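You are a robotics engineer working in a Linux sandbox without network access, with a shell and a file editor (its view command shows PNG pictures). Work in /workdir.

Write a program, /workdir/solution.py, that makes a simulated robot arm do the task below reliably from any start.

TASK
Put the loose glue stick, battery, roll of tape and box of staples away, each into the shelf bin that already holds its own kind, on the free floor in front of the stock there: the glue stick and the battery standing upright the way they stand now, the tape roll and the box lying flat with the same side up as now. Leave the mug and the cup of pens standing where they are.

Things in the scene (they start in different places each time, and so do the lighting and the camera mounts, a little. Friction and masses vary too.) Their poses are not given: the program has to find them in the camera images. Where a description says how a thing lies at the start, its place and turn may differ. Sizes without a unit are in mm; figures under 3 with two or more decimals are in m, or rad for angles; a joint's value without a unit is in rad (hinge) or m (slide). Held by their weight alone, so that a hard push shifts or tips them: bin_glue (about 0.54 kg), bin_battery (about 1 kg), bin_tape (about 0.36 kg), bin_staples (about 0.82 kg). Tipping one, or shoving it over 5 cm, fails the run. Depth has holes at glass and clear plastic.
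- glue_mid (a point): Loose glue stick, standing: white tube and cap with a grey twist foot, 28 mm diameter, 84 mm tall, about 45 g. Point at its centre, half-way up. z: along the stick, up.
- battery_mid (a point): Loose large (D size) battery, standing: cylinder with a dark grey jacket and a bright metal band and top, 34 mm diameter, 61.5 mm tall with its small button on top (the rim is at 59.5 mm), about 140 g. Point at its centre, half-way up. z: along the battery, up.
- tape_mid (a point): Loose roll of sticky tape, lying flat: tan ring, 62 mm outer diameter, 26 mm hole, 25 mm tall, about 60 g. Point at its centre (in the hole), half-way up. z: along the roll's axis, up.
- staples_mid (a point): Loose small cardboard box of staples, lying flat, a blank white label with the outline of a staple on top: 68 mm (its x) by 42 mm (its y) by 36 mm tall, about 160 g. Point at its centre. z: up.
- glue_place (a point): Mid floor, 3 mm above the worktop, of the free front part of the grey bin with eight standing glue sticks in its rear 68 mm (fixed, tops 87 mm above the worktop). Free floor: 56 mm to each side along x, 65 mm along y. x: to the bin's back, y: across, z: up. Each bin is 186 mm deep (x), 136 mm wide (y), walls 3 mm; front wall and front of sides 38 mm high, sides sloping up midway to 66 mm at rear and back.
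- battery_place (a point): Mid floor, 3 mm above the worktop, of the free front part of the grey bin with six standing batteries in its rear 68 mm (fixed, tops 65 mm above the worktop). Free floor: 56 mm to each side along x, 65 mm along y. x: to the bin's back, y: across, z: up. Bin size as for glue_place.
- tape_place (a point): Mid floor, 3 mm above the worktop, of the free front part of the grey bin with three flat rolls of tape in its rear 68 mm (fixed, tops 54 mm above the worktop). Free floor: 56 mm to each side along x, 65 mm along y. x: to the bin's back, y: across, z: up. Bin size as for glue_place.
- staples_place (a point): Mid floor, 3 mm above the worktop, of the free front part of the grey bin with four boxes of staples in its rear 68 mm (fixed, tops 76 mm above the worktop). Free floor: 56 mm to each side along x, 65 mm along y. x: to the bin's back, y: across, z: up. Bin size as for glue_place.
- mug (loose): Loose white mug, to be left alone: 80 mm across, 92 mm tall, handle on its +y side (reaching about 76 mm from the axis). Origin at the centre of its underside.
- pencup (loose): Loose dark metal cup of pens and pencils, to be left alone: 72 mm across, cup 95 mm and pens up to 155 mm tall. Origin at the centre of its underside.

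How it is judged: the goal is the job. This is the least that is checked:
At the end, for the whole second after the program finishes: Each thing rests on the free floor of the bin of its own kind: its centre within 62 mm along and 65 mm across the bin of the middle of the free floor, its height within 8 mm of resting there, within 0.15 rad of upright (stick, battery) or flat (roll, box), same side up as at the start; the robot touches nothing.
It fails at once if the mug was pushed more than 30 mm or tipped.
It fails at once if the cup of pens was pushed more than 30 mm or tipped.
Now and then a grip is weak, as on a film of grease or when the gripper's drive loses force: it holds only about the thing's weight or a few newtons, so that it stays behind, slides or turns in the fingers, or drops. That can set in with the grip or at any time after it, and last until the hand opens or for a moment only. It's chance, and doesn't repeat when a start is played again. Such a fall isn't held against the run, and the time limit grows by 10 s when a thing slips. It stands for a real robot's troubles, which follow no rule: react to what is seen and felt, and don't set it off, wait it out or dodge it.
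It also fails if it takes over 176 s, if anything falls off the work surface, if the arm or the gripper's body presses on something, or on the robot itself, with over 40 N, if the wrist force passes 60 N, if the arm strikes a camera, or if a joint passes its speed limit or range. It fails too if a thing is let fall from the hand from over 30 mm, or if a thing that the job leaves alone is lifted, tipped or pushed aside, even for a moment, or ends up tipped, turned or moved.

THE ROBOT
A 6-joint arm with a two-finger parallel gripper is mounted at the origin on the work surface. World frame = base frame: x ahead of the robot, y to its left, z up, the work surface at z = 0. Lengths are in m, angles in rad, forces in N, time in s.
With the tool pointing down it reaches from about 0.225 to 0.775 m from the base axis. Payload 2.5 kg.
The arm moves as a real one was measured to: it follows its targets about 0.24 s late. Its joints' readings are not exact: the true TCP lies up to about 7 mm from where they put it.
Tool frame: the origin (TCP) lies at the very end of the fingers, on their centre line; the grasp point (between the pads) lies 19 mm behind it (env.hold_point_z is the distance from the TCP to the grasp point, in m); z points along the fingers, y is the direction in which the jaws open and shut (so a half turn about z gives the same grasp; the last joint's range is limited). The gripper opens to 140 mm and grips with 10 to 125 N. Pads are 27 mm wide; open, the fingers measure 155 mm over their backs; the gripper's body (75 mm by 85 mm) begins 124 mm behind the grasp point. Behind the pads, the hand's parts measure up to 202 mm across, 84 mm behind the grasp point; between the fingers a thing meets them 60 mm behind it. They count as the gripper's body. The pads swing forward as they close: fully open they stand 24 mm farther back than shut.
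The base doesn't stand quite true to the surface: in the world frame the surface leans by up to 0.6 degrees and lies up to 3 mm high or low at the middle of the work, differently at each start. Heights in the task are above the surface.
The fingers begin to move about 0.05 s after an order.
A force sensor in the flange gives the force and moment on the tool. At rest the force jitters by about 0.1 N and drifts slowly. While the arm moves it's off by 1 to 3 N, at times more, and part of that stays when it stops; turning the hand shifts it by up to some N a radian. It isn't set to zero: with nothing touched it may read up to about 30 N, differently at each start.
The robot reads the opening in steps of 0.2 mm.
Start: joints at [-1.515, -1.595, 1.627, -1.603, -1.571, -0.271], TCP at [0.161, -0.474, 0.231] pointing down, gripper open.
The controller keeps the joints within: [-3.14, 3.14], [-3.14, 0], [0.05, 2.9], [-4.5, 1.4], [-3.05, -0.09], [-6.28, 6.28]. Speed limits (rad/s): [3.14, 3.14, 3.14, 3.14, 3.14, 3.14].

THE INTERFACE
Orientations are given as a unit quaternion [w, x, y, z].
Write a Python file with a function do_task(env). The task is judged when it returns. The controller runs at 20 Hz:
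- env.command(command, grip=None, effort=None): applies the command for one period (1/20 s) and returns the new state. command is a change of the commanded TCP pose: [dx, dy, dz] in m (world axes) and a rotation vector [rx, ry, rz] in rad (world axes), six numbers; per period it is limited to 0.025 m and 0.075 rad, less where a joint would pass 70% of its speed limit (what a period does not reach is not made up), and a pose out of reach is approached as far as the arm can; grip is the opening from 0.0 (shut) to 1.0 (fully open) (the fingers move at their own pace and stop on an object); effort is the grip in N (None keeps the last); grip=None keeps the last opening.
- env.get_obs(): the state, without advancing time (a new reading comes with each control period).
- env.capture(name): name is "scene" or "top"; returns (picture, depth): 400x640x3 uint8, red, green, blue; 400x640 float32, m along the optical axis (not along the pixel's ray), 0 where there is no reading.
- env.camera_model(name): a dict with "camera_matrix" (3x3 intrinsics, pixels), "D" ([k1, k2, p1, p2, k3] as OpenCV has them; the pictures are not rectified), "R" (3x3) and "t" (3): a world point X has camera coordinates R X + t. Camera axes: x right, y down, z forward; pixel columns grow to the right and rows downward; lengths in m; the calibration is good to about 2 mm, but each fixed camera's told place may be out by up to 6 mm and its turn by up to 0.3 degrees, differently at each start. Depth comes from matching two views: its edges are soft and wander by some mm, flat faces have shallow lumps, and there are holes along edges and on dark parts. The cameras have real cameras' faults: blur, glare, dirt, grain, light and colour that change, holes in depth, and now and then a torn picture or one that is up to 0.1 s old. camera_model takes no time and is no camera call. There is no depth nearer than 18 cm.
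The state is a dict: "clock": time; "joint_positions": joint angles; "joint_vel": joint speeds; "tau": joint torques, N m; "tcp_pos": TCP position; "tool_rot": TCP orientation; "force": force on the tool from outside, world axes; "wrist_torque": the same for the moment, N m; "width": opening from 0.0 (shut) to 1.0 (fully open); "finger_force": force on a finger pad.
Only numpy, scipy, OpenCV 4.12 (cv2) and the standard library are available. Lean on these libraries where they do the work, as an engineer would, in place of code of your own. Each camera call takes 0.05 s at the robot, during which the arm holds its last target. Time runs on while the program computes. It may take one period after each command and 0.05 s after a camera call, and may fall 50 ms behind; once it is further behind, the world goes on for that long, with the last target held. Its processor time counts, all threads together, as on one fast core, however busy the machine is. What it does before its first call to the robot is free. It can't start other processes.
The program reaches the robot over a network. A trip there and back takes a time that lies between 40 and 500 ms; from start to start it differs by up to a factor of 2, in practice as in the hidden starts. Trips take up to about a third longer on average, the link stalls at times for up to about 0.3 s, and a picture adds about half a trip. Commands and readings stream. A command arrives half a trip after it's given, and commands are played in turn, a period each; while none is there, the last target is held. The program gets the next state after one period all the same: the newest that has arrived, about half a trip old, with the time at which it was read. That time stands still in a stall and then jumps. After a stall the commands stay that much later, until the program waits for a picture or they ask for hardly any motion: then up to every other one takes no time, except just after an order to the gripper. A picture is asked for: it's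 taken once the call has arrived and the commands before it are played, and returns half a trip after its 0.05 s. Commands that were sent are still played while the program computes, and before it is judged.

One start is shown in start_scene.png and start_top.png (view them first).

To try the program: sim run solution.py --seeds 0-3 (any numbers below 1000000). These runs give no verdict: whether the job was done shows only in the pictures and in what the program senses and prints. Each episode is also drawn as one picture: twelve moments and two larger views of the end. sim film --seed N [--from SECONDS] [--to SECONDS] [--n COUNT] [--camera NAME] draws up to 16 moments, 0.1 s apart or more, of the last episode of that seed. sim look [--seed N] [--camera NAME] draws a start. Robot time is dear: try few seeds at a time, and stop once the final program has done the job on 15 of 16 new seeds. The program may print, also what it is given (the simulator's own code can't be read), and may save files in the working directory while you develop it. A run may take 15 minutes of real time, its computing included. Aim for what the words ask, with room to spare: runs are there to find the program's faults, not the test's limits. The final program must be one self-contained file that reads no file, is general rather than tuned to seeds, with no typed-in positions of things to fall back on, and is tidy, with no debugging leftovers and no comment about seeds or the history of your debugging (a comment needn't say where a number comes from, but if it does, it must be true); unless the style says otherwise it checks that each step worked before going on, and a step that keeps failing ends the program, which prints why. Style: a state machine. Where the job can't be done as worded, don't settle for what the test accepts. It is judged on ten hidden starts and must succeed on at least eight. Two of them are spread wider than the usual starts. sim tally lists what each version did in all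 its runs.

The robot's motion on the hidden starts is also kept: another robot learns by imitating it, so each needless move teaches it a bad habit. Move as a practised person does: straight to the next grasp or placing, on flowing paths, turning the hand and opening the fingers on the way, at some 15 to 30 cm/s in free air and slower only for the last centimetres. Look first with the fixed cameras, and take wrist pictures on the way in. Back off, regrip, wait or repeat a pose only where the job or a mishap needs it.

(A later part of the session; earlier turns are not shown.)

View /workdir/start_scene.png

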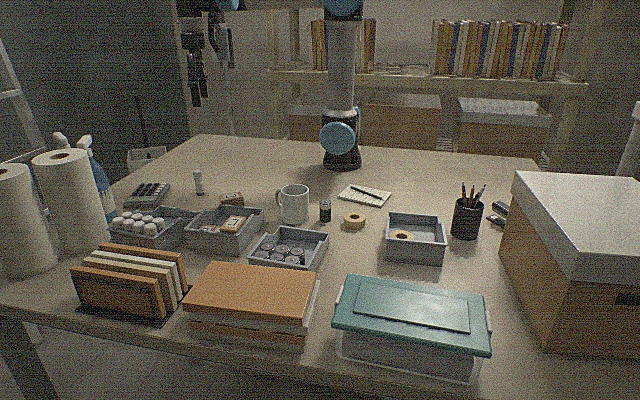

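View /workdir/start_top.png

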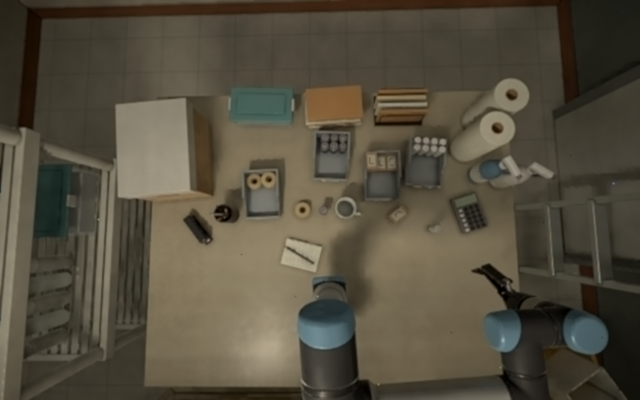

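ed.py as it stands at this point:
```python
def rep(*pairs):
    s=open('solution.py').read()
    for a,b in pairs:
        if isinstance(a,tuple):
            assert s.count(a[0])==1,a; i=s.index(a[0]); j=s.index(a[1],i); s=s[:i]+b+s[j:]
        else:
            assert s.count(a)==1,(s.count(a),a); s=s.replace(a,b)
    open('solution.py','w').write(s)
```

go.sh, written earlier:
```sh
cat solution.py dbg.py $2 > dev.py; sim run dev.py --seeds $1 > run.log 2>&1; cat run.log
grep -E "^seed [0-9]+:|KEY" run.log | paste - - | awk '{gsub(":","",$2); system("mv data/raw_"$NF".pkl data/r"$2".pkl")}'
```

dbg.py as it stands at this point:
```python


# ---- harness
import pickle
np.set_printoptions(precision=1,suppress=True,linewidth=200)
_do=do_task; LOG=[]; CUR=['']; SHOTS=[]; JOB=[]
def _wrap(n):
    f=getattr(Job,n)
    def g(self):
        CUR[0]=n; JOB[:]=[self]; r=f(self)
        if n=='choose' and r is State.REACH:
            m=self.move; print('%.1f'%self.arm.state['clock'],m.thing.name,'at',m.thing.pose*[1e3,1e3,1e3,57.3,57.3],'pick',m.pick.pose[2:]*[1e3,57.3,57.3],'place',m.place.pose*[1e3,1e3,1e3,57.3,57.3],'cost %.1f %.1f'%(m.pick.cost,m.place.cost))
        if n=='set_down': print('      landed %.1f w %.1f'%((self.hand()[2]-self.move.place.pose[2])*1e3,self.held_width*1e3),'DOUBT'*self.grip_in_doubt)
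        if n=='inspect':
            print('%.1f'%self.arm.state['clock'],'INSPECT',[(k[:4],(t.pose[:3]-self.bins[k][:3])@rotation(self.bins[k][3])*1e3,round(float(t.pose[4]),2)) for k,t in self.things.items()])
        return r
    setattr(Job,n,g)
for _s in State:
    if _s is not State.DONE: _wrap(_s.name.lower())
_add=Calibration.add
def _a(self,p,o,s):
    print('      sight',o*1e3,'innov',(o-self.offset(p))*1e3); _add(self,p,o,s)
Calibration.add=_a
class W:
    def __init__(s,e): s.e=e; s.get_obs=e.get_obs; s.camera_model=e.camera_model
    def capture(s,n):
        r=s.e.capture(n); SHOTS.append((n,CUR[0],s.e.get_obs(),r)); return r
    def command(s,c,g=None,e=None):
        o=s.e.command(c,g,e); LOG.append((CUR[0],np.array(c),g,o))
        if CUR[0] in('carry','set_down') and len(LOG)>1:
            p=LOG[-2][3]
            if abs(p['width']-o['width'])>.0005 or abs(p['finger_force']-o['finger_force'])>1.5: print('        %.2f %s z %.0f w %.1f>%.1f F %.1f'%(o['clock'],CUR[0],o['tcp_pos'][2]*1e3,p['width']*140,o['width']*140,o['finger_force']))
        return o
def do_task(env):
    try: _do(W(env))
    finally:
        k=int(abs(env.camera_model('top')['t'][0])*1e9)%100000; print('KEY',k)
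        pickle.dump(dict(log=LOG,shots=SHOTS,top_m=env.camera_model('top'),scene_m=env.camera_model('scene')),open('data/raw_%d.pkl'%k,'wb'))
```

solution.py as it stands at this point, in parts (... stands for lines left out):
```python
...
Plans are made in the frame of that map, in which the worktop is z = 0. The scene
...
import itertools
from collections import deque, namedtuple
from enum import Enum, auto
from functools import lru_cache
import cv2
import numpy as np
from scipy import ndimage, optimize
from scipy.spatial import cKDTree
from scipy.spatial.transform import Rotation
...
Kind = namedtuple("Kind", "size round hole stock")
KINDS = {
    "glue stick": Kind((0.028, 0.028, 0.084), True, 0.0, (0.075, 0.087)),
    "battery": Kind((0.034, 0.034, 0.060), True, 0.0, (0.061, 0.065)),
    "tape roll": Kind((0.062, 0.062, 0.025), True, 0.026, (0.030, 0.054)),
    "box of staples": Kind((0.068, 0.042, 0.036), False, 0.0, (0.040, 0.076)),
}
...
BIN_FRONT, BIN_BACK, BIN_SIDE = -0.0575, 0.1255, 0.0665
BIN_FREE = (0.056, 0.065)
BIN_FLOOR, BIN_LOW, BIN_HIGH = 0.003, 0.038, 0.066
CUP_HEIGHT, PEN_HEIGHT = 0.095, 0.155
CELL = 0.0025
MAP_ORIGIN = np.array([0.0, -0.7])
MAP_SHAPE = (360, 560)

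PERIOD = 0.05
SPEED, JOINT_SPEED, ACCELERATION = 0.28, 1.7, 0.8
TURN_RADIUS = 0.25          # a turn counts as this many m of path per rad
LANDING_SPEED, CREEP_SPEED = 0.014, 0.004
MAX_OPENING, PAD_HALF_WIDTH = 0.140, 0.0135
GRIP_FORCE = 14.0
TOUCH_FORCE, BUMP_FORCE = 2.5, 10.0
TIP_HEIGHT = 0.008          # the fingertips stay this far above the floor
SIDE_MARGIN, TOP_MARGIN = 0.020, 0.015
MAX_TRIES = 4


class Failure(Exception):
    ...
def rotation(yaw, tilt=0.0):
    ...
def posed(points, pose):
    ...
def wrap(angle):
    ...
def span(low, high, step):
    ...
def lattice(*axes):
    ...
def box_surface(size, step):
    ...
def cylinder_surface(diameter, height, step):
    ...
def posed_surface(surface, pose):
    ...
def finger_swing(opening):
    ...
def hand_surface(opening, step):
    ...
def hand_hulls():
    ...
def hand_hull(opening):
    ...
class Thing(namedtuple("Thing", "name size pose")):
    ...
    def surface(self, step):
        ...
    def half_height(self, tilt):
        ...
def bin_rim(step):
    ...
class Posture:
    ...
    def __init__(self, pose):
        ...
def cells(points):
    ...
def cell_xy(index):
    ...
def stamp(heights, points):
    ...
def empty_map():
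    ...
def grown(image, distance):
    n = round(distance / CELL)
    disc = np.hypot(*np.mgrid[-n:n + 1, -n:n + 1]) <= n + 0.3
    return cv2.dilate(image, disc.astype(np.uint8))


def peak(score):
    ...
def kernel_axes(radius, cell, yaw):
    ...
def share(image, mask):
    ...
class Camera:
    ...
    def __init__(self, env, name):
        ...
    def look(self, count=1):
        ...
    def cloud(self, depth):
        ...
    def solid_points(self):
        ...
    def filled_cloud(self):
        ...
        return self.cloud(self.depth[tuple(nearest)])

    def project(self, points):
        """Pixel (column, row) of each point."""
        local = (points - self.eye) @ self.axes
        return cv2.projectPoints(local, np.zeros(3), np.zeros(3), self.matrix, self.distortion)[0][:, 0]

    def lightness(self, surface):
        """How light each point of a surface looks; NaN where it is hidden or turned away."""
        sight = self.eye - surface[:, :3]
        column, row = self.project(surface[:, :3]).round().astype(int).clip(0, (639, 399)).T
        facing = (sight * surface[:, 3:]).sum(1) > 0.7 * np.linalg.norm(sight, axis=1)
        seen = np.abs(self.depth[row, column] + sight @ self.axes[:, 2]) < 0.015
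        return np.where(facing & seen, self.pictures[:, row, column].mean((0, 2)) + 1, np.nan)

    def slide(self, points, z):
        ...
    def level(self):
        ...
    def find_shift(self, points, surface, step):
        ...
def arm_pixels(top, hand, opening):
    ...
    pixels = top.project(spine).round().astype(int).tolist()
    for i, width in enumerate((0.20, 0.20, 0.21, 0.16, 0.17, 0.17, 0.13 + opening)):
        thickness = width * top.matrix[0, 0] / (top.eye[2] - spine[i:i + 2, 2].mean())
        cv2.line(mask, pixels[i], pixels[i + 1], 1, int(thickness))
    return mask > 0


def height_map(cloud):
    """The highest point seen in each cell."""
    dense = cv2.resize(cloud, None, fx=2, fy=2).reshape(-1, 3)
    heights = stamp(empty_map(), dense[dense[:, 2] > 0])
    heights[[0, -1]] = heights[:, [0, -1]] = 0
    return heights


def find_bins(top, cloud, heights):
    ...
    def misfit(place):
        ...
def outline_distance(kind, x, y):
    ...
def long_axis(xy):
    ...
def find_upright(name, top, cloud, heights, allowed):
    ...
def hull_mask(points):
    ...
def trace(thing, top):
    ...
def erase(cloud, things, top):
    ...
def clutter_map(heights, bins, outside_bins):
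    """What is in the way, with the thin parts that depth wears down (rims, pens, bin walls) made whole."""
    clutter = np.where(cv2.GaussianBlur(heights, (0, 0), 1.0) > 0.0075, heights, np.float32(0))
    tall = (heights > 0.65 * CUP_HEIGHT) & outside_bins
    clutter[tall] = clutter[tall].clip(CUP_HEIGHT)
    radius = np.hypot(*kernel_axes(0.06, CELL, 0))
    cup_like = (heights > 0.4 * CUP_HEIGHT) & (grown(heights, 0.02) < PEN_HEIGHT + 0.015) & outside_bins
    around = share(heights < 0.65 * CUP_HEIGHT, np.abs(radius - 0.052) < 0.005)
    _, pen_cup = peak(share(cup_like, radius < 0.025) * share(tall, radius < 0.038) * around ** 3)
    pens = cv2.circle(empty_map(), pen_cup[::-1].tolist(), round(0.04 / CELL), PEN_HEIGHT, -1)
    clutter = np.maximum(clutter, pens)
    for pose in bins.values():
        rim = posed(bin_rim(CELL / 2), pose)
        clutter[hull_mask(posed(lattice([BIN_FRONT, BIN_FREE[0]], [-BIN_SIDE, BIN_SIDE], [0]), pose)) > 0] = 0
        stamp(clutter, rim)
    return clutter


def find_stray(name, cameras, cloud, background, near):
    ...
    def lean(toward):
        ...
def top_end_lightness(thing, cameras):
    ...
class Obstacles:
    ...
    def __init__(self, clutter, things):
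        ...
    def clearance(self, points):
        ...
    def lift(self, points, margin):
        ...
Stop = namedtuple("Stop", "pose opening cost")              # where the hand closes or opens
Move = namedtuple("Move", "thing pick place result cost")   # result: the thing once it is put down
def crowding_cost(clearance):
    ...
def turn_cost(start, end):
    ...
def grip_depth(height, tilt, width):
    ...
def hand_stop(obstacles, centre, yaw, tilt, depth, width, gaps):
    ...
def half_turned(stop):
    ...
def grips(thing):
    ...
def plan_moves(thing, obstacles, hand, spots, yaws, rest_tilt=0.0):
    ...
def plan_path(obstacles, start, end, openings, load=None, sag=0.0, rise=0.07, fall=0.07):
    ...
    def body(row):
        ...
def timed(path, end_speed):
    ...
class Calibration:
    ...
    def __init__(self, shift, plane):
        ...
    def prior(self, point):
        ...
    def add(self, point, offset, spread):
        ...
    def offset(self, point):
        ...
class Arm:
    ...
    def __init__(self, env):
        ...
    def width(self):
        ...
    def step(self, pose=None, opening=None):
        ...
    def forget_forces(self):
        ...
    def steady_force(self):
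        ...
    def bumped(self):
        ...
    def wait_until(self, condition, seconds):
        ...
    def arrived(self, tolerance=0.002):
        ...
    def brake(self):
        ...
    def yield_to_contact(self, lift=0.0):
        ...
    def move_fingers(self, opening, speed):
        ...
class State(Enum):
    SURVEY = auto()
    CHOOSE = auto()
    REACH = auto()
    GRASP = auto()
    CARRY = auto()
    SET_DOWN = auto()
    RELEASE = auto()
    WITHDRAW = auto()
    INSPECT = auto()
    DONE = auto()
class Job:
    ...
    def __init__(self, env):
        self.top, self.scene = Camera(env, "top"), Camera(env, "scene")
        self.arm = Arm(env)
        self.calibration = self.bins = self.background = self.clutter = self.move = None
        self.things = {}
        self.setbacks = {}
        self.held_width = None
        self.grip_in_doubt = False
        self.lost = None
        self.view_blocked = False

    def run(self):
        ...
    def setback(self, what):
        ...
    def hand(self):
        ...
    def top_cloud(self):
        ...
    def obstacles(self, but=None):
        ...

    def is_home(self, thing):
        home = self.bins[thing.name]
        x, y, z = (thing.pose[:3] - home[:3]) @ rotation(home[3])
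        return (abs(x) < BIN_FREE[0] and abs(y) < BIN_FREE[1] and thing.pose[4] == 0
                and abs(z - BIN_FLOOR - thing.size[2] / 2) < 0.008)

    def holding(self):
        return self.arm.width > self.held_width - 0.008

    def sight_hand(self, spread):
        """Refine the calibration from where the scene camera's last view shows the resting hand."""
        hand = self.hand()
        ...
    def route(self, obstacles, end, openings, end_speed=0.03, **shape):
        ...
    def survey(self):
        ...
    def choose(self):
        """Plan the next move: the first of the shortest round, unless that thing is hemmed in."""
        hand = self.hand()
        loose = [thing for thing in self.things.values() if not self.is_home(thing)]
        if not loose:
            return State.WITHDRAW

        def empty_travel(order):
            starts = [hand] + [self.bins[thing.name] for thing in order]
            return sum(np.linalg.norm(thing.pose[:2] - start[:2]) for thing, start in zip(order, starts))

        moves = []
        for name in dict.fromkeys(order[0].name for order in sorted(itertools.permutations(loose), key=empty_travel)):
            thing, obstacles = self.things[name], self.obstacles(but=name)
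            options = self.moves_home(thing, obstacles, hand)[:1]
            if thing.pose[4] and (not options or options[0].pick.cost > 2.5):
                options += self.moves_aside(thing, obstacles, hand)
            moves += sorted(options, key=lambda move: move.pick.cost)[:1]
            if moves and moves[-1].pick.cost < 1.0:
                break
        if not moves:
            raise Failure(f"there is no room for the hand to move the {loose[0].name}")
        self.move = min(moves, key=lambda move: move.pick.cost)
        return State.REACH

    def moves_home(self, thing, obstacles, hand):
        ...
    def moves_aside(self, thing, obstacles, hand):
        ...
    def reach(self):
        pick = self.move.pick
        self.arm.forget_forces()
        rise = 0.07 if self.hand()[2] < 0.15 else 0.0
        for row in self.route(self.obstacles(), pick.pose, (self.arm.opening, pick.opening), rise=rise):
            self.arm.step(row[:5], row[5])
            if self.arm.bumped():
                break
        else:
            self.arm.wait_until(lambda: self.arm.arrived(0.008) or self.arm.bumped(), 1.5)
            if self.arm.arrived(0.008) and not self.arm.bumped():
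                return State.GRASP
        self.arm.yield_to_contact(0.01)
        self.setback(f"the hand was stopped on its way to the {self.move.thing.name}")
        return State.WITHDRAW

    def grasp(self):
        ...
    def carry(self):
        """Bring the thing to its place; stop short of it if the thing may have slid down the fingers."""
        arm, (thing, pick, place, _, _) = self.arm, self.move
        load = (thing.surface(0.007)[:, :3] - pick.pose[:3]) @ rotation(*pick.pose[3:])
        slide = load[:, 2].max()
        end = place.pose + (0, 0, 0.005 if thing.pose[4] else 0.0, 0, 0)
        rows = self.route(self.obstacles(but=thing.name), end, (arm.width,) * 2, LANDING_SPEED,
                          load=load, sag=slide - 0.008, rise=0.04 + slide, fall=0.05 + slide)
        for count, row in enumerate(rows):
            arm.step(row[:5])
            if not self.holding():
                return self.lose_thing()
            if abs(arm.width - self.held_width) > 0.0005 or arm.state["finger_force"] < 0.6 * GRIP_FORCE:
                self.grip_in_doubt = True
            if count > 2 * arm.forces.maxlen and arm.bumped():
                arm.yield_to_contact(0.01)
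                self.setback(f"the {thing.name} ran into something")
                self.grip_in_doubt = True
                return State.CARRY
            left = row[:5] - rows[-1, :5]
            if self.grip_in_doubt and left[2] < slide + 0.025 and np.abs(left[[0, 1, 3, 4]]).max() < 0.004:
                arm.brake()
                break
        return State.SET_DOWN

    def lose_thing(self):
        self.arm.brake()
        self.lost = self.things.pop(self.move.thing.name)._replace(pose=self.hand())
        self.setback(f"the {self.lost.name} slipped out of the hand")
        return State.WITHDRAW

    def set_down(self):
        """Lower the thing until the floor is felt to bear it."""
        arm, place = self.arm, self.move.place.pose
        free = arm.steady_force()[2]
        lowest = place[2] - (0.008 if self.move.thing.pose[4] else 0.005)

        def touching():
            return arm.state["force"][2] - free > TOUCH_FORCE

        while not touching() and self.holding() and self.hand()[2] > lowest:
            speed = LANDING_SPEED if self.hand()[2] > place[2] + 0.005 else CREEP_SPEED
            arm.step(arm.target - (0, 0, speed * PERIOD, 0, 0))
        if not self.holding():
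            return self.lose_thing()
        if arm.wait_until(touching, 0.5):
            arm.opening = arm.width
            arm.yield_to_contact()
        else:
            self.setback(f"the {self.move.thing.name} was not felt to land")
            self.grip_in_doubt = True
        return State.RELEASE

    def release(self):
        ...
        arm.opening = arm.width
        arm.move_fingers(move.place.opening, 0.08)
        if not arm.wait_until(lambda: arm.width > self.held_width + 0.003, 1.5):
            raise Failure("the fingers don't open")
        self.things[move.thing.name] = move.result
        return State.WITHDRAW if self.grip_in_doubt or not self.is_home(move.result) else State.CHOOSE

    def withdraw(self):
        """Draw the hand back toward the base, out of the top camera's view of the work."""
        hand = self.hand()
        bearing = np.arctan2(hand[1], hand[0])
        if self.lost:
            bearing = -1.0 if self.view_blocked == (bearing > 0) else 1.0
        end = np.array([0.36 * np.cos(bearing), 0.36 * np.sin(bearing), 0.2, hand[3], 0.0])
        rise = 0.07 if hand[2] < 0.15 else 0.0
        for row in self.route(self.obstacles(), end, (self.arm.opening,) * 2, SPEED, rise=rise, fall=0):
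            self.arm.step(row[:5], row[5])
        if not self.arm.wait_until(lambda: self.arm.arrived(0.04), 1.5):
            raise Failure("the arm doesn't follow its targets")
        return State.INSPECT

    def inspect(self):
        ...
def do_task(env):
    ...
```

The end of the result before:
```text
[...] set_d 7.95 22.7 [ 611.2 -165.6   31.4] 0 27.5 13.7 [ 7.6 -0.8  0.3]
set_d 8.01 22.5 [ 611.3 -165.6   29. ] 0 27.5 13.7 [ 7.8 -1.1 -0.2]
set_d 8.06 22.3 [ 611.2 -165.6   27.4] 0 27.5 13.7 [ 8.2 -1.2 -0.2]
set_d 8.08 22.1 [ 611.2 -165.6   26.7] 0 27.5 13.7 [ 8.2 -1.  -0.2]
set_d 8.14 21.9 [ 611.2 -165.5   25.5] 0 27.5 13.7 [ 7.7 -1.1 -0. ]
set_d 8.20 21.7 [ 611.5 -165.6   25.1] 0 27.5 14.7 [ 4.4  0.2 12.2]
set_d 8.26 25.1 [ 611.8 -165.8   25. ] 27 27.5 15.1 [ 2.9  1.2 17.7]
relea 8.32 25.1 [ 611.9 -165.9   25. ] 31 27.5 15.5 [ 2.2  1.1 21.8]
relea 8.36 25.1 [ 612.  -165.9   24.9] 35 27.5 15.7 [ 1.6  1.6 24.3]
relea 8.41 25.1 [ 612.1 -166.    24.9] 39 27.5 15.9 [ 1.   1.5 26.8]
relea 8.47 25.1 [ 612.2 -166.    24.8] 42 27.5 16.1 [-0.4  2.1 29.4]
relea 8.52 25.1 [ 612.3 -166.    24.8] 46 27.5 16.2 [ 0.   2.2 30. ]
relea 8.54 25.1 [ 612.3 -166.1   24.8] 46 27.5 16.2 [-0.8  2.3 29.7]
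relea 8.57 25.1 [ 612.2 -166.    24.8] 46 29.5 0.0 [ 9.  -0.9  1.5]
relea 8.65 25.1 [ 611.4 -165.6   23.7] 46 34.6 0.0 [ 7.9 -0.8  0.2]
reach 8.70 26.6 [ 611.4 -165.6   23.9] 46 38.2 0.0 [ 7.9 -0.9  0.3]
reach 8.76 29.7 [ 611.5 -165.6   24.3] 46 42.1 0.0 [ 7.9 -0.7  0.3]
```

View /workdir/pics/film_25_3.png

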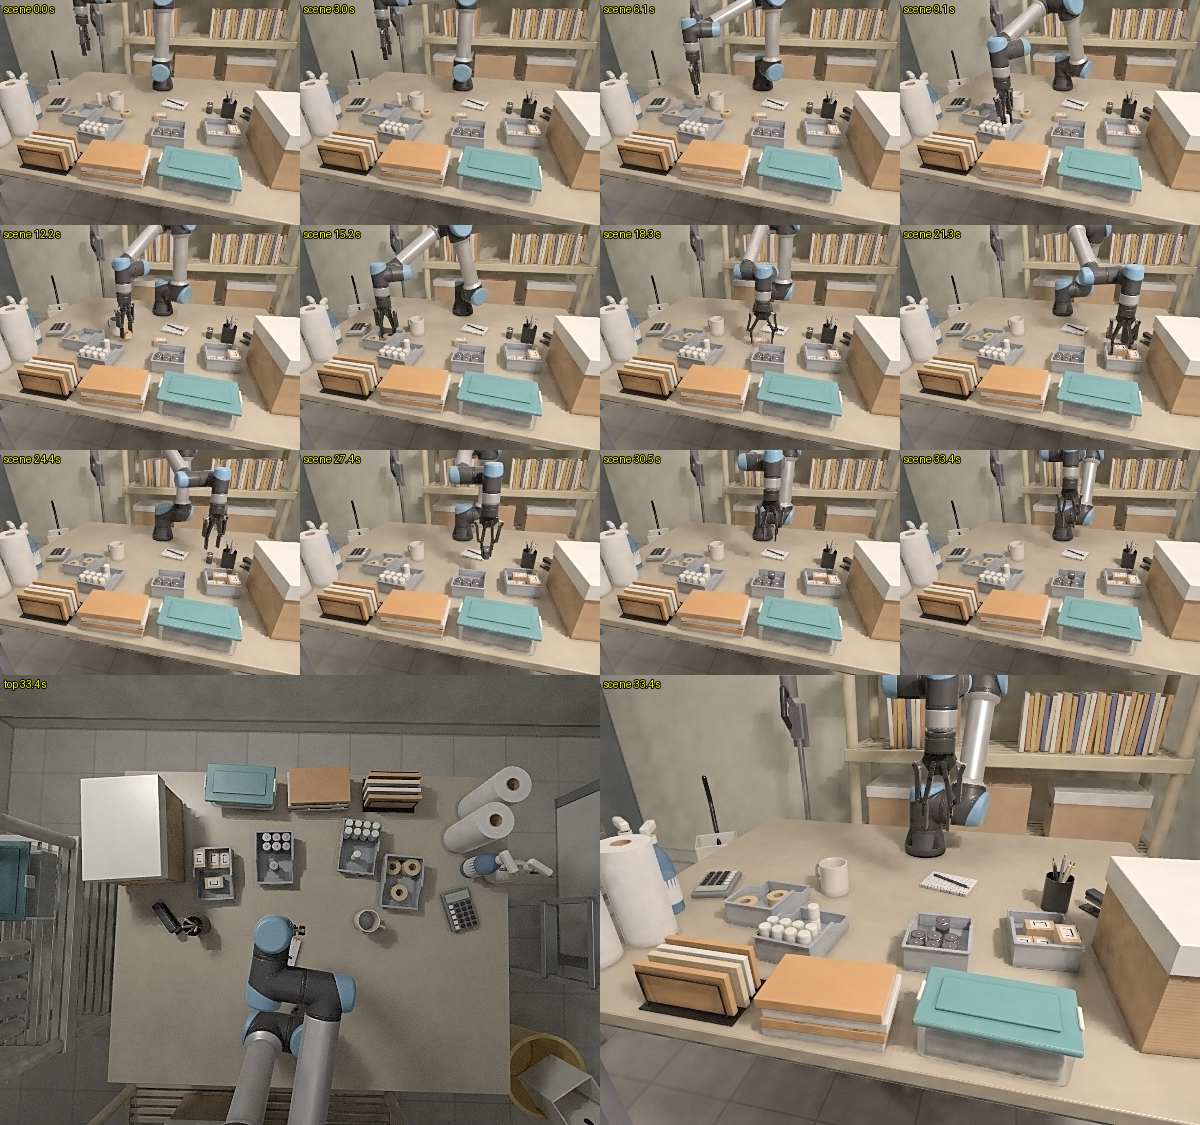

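```bash
cd /workdir; python3 - <<'E'
from ed import rep
rep((('    def withdraw(self):','def do_task'),
'''    def viewpoint(self):
        """The nearest hand pose from which the arm hides nothing that is to be checked."""
        hand = self.hand()
        if self.view_blocked:
            return np.array([0.15, -np.copysign(0.35, hand[1]), 0.2, hand[3], 0.0])
        if self.lost:
            wanted = lattice([-0.1, 0, 0.1], [-0.1, 0, 0.1], [0]) + np.r_[self.lost.pose[:2], 0]
        else:
            things = self.things.values() if self.all_home() else [self.things[self.move.thing.name]]
            wanted = np.vstack([surroundings(thing) for thing in things])
        radius, bearing = lattice(span(0.28, 0.46, 0.03), span(-1.2, 1.2, 0.1)).T
        poses = [np.array([x, y, 0.18, hand[3], 0.0])
                 for x, y in zip(radius * np.cos(bearing), radius * np.sin(bearing))]
        poses.sort(key=lambda pose: np.linalg.norm(pose[:2] - hand[:2]))
        return next((pose for pose in poses if not hidden(wanted, self.top, pose, self.arm.opening)), poses[-1])

    def withdraw(self):
        """Draw the hand back toward the base, out of the top camera's way."""
        arm = self.arm
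        for row in self.route(self.obstacles(), self.viewpoint(), (arm.opening,) * 2, SPEED,
                              rise=self.first_rise(), fall=0):
            arm.step(row[:5])
        if not arm.wait_until(lambda: arm.arrived(0.03), 1.5):
            raise Failure("the arm doesn't follow its targets")
        return State.INSPECT

    def inspect(self):
        """Check each thing where it should stand, and search the worktop for one that isn't there."""
        self.top.look(2)
        cloud = self.top_cloud()
        heights = height_map(cloud)
        strays = list(self.lost)
        for name, thing in list(self.things.items()):
            if hidden(surroundings(thing), self.top, self.hand(), self.arm.opening):
                continue
            near = disc(cells(thing.pose), 0.03)
            self.things[name] = None if thing.pose[4] else find_upright(name, self.top, cloud, heights, near)
            if not self.things[name]:
                strays.append(thing)
                del self.things[name]
        if strays:
            self.scene.look(2)
        self.lost = []
        for thing in strays:
            rest = erase(cloud, self.things.values(), self.top)
            found = find_stray(thing.name, (self.top, self.scene), rest, self.background, thing.pose)
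            if found:
                self.things[thing.name] = found
            else:
                self.lost.append(thing)
                self.setback(f"the {thing.name} can't be seen")
        self.view_blocked = bool(self.lost)
        if self.lost:
            return State.WITHDRAW
        return State.DONE if self.all_home() else State.CHOOSE


'''),
('np.r_[self.lost.pose[:2], 0]','np.r_[self.lost[0].pose[:2], 0]'),
('        self.lost = None\n','        self.lost = []\n'),
(('        self.arm.brake()\n        self.lost =','        return State.WITHDRAW'),
'''        thing = self.things.pop(self.move.thing.name)
        self.lost = [thing._replace(pose=np.r_[self.arm.state["tcp_pos"], 0, 0])]
        self.arm.brake()
        self.setback(f"the {thing.name} slipped out of the hand")
'''),
('''    def holding(self):''','''    def all_home(self):
        return all(map(self.is_home, self.things.values()))

    def first_rise(self):
        """How far the empty hand goes straight up before it sets off."""
        return 0.07 if self.hand()[2] < 0.12 else 0.0

    def holding(self):'''),
('''        rise = 0.07 if self.hand()[2] < 0.15 else 0.0
''',''),('pick.opening), rise=rise)','pick.opening), rise=self.first_rise())'),
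('''def height_map(''','''def hidden(points, top, hand, opening):
    """Whether the arm may hide any of the points from the top camera."""
    column, row = top.pixels(points)
    return arm_pixels(top, hand, opening)[row, column].any()


def surroundings(thing):
    return thing.pose[:3] + lattice([-0.04, 0, 0.04], [-0.04, 0, 0.04], [0])


def height_map('''),
('''    def lightness(''','''    def pixels(self, points):
        return self.project(points).round().astype(int).clip(0, (639, 399)).T

    def lightness('''),
('self.project(surface[:, :3]).round().astype(int).clip(0, (639, 399)).T','self.pixels(surface[:, :3])'),
('''    disc = np.hypot(*np.mgrid[-n:n + 1, -n:n + 1]) <= n + 0.3
    return cv2.dilate(image, disc.astype(np.uint8))
''','''    return cv2.dilate(image, np.uint8(np.hypot(*np.mgrid[-n:n + 1, -n:n + 1]) <= n + 0.3))


def disc(index, radius):
    return cv2.circle(empty_map(), (int(index[1]), int(index[0])), round(radius / CELL), 1, -1)
'''),
('''    pens = cv2.circle(empty_map(), pen_cup[::-1].tolist(), round(0.04 / CELL), PEN_HEIGHT, -1)
    clutter = np.maximum(clutter, pens)
''','''    clutter = np.maximum(clutter, PEN_HEIGHT * disc(pen_cup, 0.04))
'''),
('''            if abs(arm.width - self.held_width) > 0.0005 or arm.state["finger_force"] < 0.6 * GRIP_FORCE:
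                self.grip_in_doubt = True
''','''            squeeze = arm.state["finger_force"]
            if np.linalg.norm(arm.state["tcp_pos"] - rows[0, :3]) < 0.02:
                settled_squeeze = squeeze
            if squeeze < 0.6 * GRIP_FORCE or abs(squeeze - settled_squeeze) > 1.5:
                self.grip_in_doubt = True
'''),
('''        for count, row in enumerate(rows):''','''        settled_squeeze = arm.state["finger_force"]
        for count, row in enumerate(rows):'''),
('''        free = arm.steady_force()[2]
''','''        free, squeeze = arm.steady_force()[2], arm.state["finger_force"]
'''),
('''            return arm.state["force"][2] - free > TOUCH_FORCE
''','''            return arm.state["force"][2] - free > TOUCH_FORCE or arm.state["finger_force"] - squeeze > 0.6
'''),
('TOUCH_FORCE, BUMP_FORCE = 2.5','TOUCH_FORCE, BUMP_FORCE = 3.0'))
E
cat > lay.py <<'E'

_choose=Job.choose; TODO=['glue stick','battery']; RNG=[]
def _c(self):
    if not RNG: RNG.append(np.random.default_rng(int(abs(self.top.eye[0])*1e7)))
    rng=RNG[0]
    if TODO and not any(t.pose[4] for t in self.things.values()):
        n=TODO.pop(0); ob=self.obstacles(n)
        inbin=rng.random()<.4
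        for i in range(60):
            b=list(self.bins.values())[rng.integers(4)]
            sp=(*(b[:2]+rng.uniform(-.025,.025,2)),.003,0) if inbin else (rng.uniform(.33,.56),rng.uniform(-.35,.35),0,0)
            ms=plan_moves(self.things[n],ob,self.hand(),[sp],[rng.uniform(-3.14,3.14)],np.pi/2)
            if ms and ms[0].place.cost<1.6 and ms[0].pick.cost<1.6:
                self.move=ms[0]; print('LAY',n,'inbin',inbin,ms[0].result.pose*[1e3,1e3,1e3,57.3,57.3]); return State.REACH
    return _choose(self)
Job.choose=_c
E
cat >> dbg.py <<'E'
_fs=find_stray; _tl=top_end_lightness
def find_stray(*a):
    r=_fs(*a); print('   STRAY',a[0],r and (r.size,r.pose*[1e3,1e3,1e3,57.3,57.3])); return r
def top_end_lightness(t,c):
    print('   light',[round(float(_tl(t,[x])),2) for x in c]); return _tl(t,c)
E
bash go.sh 6-9 lay.py | grep -v sight
```

```text
seed 6: ran (61.03 s, 1.39 s of it while the program computed)
  peaks (forces smoothed over 0.04 s; joint_speed as a share of its limit): {'wrist_N': 24.42, 'joint_speed': 0.54}
  printed:
    LAY glue stick inbin True [ 645.8  -63.5   17.  -102.5   90. ]
    11.2 s: the glue stick was not felt to land
          landed -5.0 w 26.6 DOUBT
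       light [-0.15, -0.08]
       STRAY glue stick ((0.028, 0.028, 0.084), array([645. , -58.5,  14.5, 254.9,  90. ]))
    13.2 INSPECT [('batt', array([-224.6,  -15.6,   30. ]), 0.0), ('tape', array([-218.4,  131.8,   12.5]), 0.0), ('box ', array([-218.1,  159.6,   18. ]), 0.0), ('glue', array([  66. , -173.4,   14.5]), 1.57)]
    13.2 box of staples at [ 407.7 -106.2   18.   136.3    0. ] pick [  6.7 316.3  -0. ] place [ 636.8 -249.6    9.7  364.2   -0. ] cost 0.0 0.0
          landed 1.9 w 41.4 
    20.6 glue stick at [645.  -58.5  14.5 254.9  90. ] pick [ 15.  434.9 -30.1] place [576.6 114.1  45.2 180.7  59.9] cost 0.8 0.0
          landed 1.3 w 26.8 
    LAY battery inbin False [ 336.8 -329.8   17.  -162.7   90. ]
          landed -1.8 w 32.7 
       light [0.92, 0.0]
       STRAY battery ((0.034, 0.034, 0.06), array([ 334.2, -332.3,   17.1, -157.6,   90. ]))
    40.9 INSPECT [('tape', array([-218. ,  132.1,   12.5]), 0.0), ('box ', array([ 3.6,  2.4, 18. ]), 0.0), ('glue', array([-1.2,  1.3, 42. ]), 0.0), ('batt', array([-312.7, -637.1,   17.1]), 1.57)]
    40.9 battery at [ 334.2 -332.3   17.1 -157.6   90. ] pick [  18.  -157.6   50.1] place [575.8 334.1  34.1  96.3 -39.9] cost 0.0 0.0
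          landed 3.8 w 32.7 
    50.7 tape roll at [416.2  76.8  12.5 150.    0. ] pick [  4.6 150.    0. ] place [626.3 -67.6   7.6 176.7   0. ] cost 0.0 0.8
          landed 0.0 w 60.2 
    58.9 INSPECT [('tape', array([ 0.9,  0.8, 12.5]), 0.0), ('box ', array([ 3.7,  2.7, 18. ]), 0.0), ('glue', array([-0.4,  2.1, 42. ]), 0.0), ('batt', array([-0.4,  3.9, 30. ]), 0.0)]
    All four things are in their bins.
    KEY 63586
seed 7: stopped at 57.18 s: the arm or the gripper's body pressed on something with over 40 N (57.18 s, 1.18 s of it while the program computed)
  peaks (forces smoothed over 0.04 s; joint_speed as a share of its limit): {'wrist_N': 30.31, 'joint_speed': 0.51}
  printed:
    LAY glue stick inbin False [362.5  44.6  14.   91.4  90. ]
            7.51 carry z 46 w 26.8>27.7 F 2.9
            7.81 carry z 48 w 27.7>26.3 F 21.0
          landed -0.8 w 26.8 DOUBT
       light [0.19, 0.35]
       STRAY glue stick ((0.028, 0.028, 0.084), array([363.6,  41.6,  14. ,  93.1,  90. ]))
    16.2 INSPECT [('batt', array([-176.4,   67.8,   30. ]), 0.0), ('tape', array([-162.2, -490.5,   12.5]), 0.0), ('box ', array([ -13.5, -168.4,   18. ]), 0.0), ('glue', array([-202.8, -324.9,   14. ]), 1.57)]
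    16.2 battery at [ 430.5 -263.9   30.    60.     0. ] pick [ 13. 240.  -0.] place [ 600.5 -346.4   16.   265.2   -0. ] cost 0.0 0.0
          landed 2.0 w 33.4 
    23.0 tape roll at [ 348.  -284.3   12.5   10.     0. ] pick [  4.6 190.   -0. ] place [549.  191.6   7.6 175.4  -0. ] cost 0.0 0.8
          landed -0.0 w 59.8 
    30.8 box of staples at [ 493.8 -164.3   18.   124.4    0. ] pick [  6.7 124.4   0. ] place [493.2   4.6   9.7  94.8   0. ] cost 0.0 0.1
          landed -0.1 w 41.4 
    41.5 glue stick at [363.6  41.6  14.   93.1  90. ] pick [14.4 93.1 30.1] place [577.4 359.2  45.2  -2.  -59.9] cost 0.0 0.0
          landed 1.4 w 26.8 
    LAY battery inbin False [ 424.9 -247.8   17.   169.9   90. ]
seed 8: ran (68.8 s, 1.36 s of it while the program computed)
  peaks (forces smoothed over 0.04 s; joint_speed as a share of its limit): {'wrist_N': 34.03, 'joint_speed': 0.5}
  printed:
    LAY glue stick inbin True [ 631.9 -290.5   17.    80.1   90. ]
            5.17 carry z 40 w 26.6>27.0 F 10.9
            5.22 carry z 40 w 27.0>27.7 F 2.0
            5.53 carry z 44 w 27.7>26.1 F 19.1
          landed -3.0 w 26.6 DOUBT
       light [0.2, 0.0]
       STRAY glue stick ((0.028, 0.028, 0.084), array([ 635.5, -292. ,   15.8,   82.5,   90. ]))
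    14.1 INSPECT [('batt', array([-132.4, -522.3,   30. ]), 0.0), ('tape', array([-178.6,  566.6,   12.5]), 0.0), ('box ', array([-68.4, 188.6,  18. ]), 0.0), ('glue', array([  26.6, -666.7,   15.8]), 1.57)]
    14.1 battery at [ 411.2 -318.7   30.    80.     0. ] pick [ 13. 260.  -0.] place [590.  189.7  16.  264.9  -0. ] cost 0.0 0.0
          landed 2.7 w 33.4 
    21.6 box of staples at [467.5  70.7  18.   66.    0. ] pick [  6.7 246.   -0. ] place [ 559.6 -107.6    9.7  187.4   -0. ] cost 0.0 0.0
            24.48 carry z 6 w 41.7>41.4 F 13.9
            27.08 set_down z 9 w 41.4>41.7 F 14.7
          landed 0.8 w 41.7 
    27.5 glue stick at [ 635.5 -292.    15.8   82.5   90. ] pick [ 16.3 262.5 -30.1] place [564.5 386.1  45.2 273.8  59.9] cost 0.4 1.6
          landed 0.6 w 26.8 
    LAY battery inbin True [ 648.9 -297.3   20.  -162.5   90. ]
          landed 3.2 w 32.5 
       light [0.98, 0.0]
       STRAY battery ((0.034, 0.034, 0.06), array([ 650.7, -300.7,   17. , -168.8,   90. ]))
    46.8 INSPECT [('tape', array([-177.9,  567.8,   12.5]), 0.0), ('box ', array([ 0.,  0., 21.]), 0.0), ('glue', array([ 2.7, 18.1, 42. ]), 0.0), ('batt', array([ 104.4, -483. ,   17. ]), 1.57)]
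    46.8 battery at [ 650.7 -300.7   17.  -168.8   90. ] pick [ 16.2  11.2 -40.1] place [590.8 189.6  32.3 174.9  49.9] cost 0.0 0.0
          landed 0.5 w 33.0 
    57.7 tape roll at [420.6 252.   12.5   0.    0. ] pick [  4.6 180.   -0. ] place [ 636.5 -302.4    7.6  183.9   -0. ] cost 0.0 0.8
          landed -0.1 w 61.4 
    66.8 INSPECT [('tape', array([-1.4, -2.7, 12.5]), 0.0), ('box ', array([ 0.9, -1.2, 18. ]), 0.0), ('glue', array([ 0.8, 17.5, 42. ]), 0.0), ('batt', array([-2.8,  2.7, 30. ]), 0.0)]
    All four things are in their bins.
    KEY 15636
seed 9: ran (81.6 s, 2.13 s of it while the program computed)
  peaks (forces smoothed over 0.04 s; joint_speed as a share of its limit): {'wrist_N': 20.75, 'joint_speed': 0.53}
  printed:
    LAY glue stick inbin True [ 613.4  380.    17.  -138.1   90. ]
          landed -4.0 w 26.8 
       light [0.36, 0.0]
       STRAY glue stick ((0.028, 0.028, 0.084), array([ 617.4,  384.6,   15.8, -138.7,   90. ]))
    14.5 INSPECT [('batt', array([-244.7, -194.2,   30. ]), 0.0), ('tape', array([-134.4, -118.4,   12.5]), 0.0), ('box ', array([-16.6, 164.1,  18. ]), 0.0), ('glue', array([14.8, 13.6, 15.8]), 1.57)]
    14.5 box of staples at [ 474.8 -188.3   18.   171.3    0. ] pick [  6.7 351.3  -0. ] place [ 499.6 -351.4    9.7  362.9   -0. ] cost 0.0 0.0
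          landed -2.4 w 42.4 
    23.3 battery at [ 373.8 -257.5   30.     0.     0. ] pick [13.  0.  0.] place [635.2 -86.6  16.   -5.3   0. ] cost 0.0 0.0
          landed -0.9 w 33.4 
    29.3 tape roll at [463.5  18.1  12.5 170.    0. ] pick [  4.6 350.   -0. ] place [611.  119.7   7.6 353.2  -0. ] cost 0.0 0.8
            32.33 carry z 2 w 60.5>60.2 F 14.2
          landed 0.7 w 60.5 
    34.6 glue stick at [ 617.4  384.6   15.8 -138.7   90. ] pick [ 18.2  41.3 -40.1] place [599.8 371.5  47.  178.6  49.9] cost 0.1 0.0
            38.02 carry z 12 w 26.8>27.5 F 5.7
            38.07 carry z 12 w 27.5>27.7 F 3.3
            38.49 carry z 20 w 27.7>27.3 F 1.5
            38.54 carry z 25 w 27.3>24.0 F 2.3
            38.59 carry z 31 w 24.0>12.1 F 2.6
            38.64 carry z 37 w 12.1>0.5 F 0.0
            38.69 carry z 46 w 0.5>0.0 F 0.0
    38.8 s: the glue stick slipped out of the hand
       light [0.32, 0.0]
       STRAY glue stick ((0.028, 0.028, 0.084), array([ 616. ,  383.5,   15.8, -139. ,   90. ]))
    40.5 INSPECT [('batt', array([ 3.6,  1.8, 30. ]), 0.0), ('tape', array([ 0.6,  0.6, 12.5]), 0.0), ('box ', array([-3.4, -3.5, 18. ]), 0.0), ('glue', array([13.4, 12.3, 15.8]), 1.57)]
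    40.5 glue stick at [ 616.   383.5   15.8 -139.    90. ] pick [ 18.2  41.  -40.1] place [599.8 371.5  47.  178.6  49.9] cost 0.1 0.0
            44.98 carry z 14 w 26.6>27.3 F 6.7
            45.04 carry z 14 w 27.3>27.5 F 5.2
            45.39 carry z 19 w 27.5>27.5 F 2.1
            45.43 carry z 21 w 27.5>26.3 F 2.5
            45.49 carry z 27 w 26.3>19.7 F 4.8
            45.54 carry z 33 w 19.7>2.7 F 0.0
            45.58 carry z 38 w 2.7>0.2 F 0.0
            45.64 carry z 47 w 0.2>0.0 F 0.0
    45.7 s: the glue stick slipped out of the hand
       light [0.3, 0.0]
       STRAY glue stick ((0.028, 0.028, 0.084), array([ 617.9,  383.6,   16. , -136.8,   90. ]))
    47.5 INSPECT [('batt', array([ 4. ,  1.8, 30. ]), 0.0), ('tape', array([ 1.1,  0. , 12.5]), 0.0), ('box ', array([-3.4, -3.8, 18. ]), 0.0), ('glue', array([15.4, 12.5, 16. ]), 1.57)]
    47.5 glue stick at [ 617.9  383.6   16.  -136.8   90. ] pick [ 18.4  43.2 -40.1] place [599.8 371.5  47.  178.6  49.9] cost 0.1 0.0
          landed -3.8 w 26.6 
    LAY battery inbin False [453.9  62.8  17.  -39.9  90. ]
          landed -1.3 w 33.0 
    69.1 INSPECT [('batt', array([-194.3,  132.2,   17. ]), 1.57), ('tape', array([ 1.1,  0.9, 12.5]), 0.0), ('box ', array([-2.6, -2.9, 18. ]), 0.0), ('glue', array([ 4.5,  5.7, 42. ]), 0.0)]
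    69.1 battery at [453.9  62.8  17.  -39.9  90. ] pick [ 17.9 140.1 -50.1] place [634.3 -86.5  34.1 174.7  39.9] cost 0.0 0.0
          landed 0.0 w 32.7 
    79.4 INSPECT [('batt', array([ 1.3,  1.1, 30. ]), 0.0), ('tape', array([ 1.7,  0.9, 12.5]), 0.0), ('box ', array([-2.2, -3.2, 18. ]), 0.0), ('glue', array([ 4.3,  5.5, 42. ]), 0.0)]
    All four things are in their bins.
    KEY 51437
seed 6 drawn, picture: /workdir/pics/film_29_6.png
seed 7 drawn, picture: /workdir/pics/film_29_7.png
seed 8 drawn, picture: /workdir/pics/film_29_8.png
seed 9 drawn, picture: /workdir/pics/film_29_9.png
4 run
```

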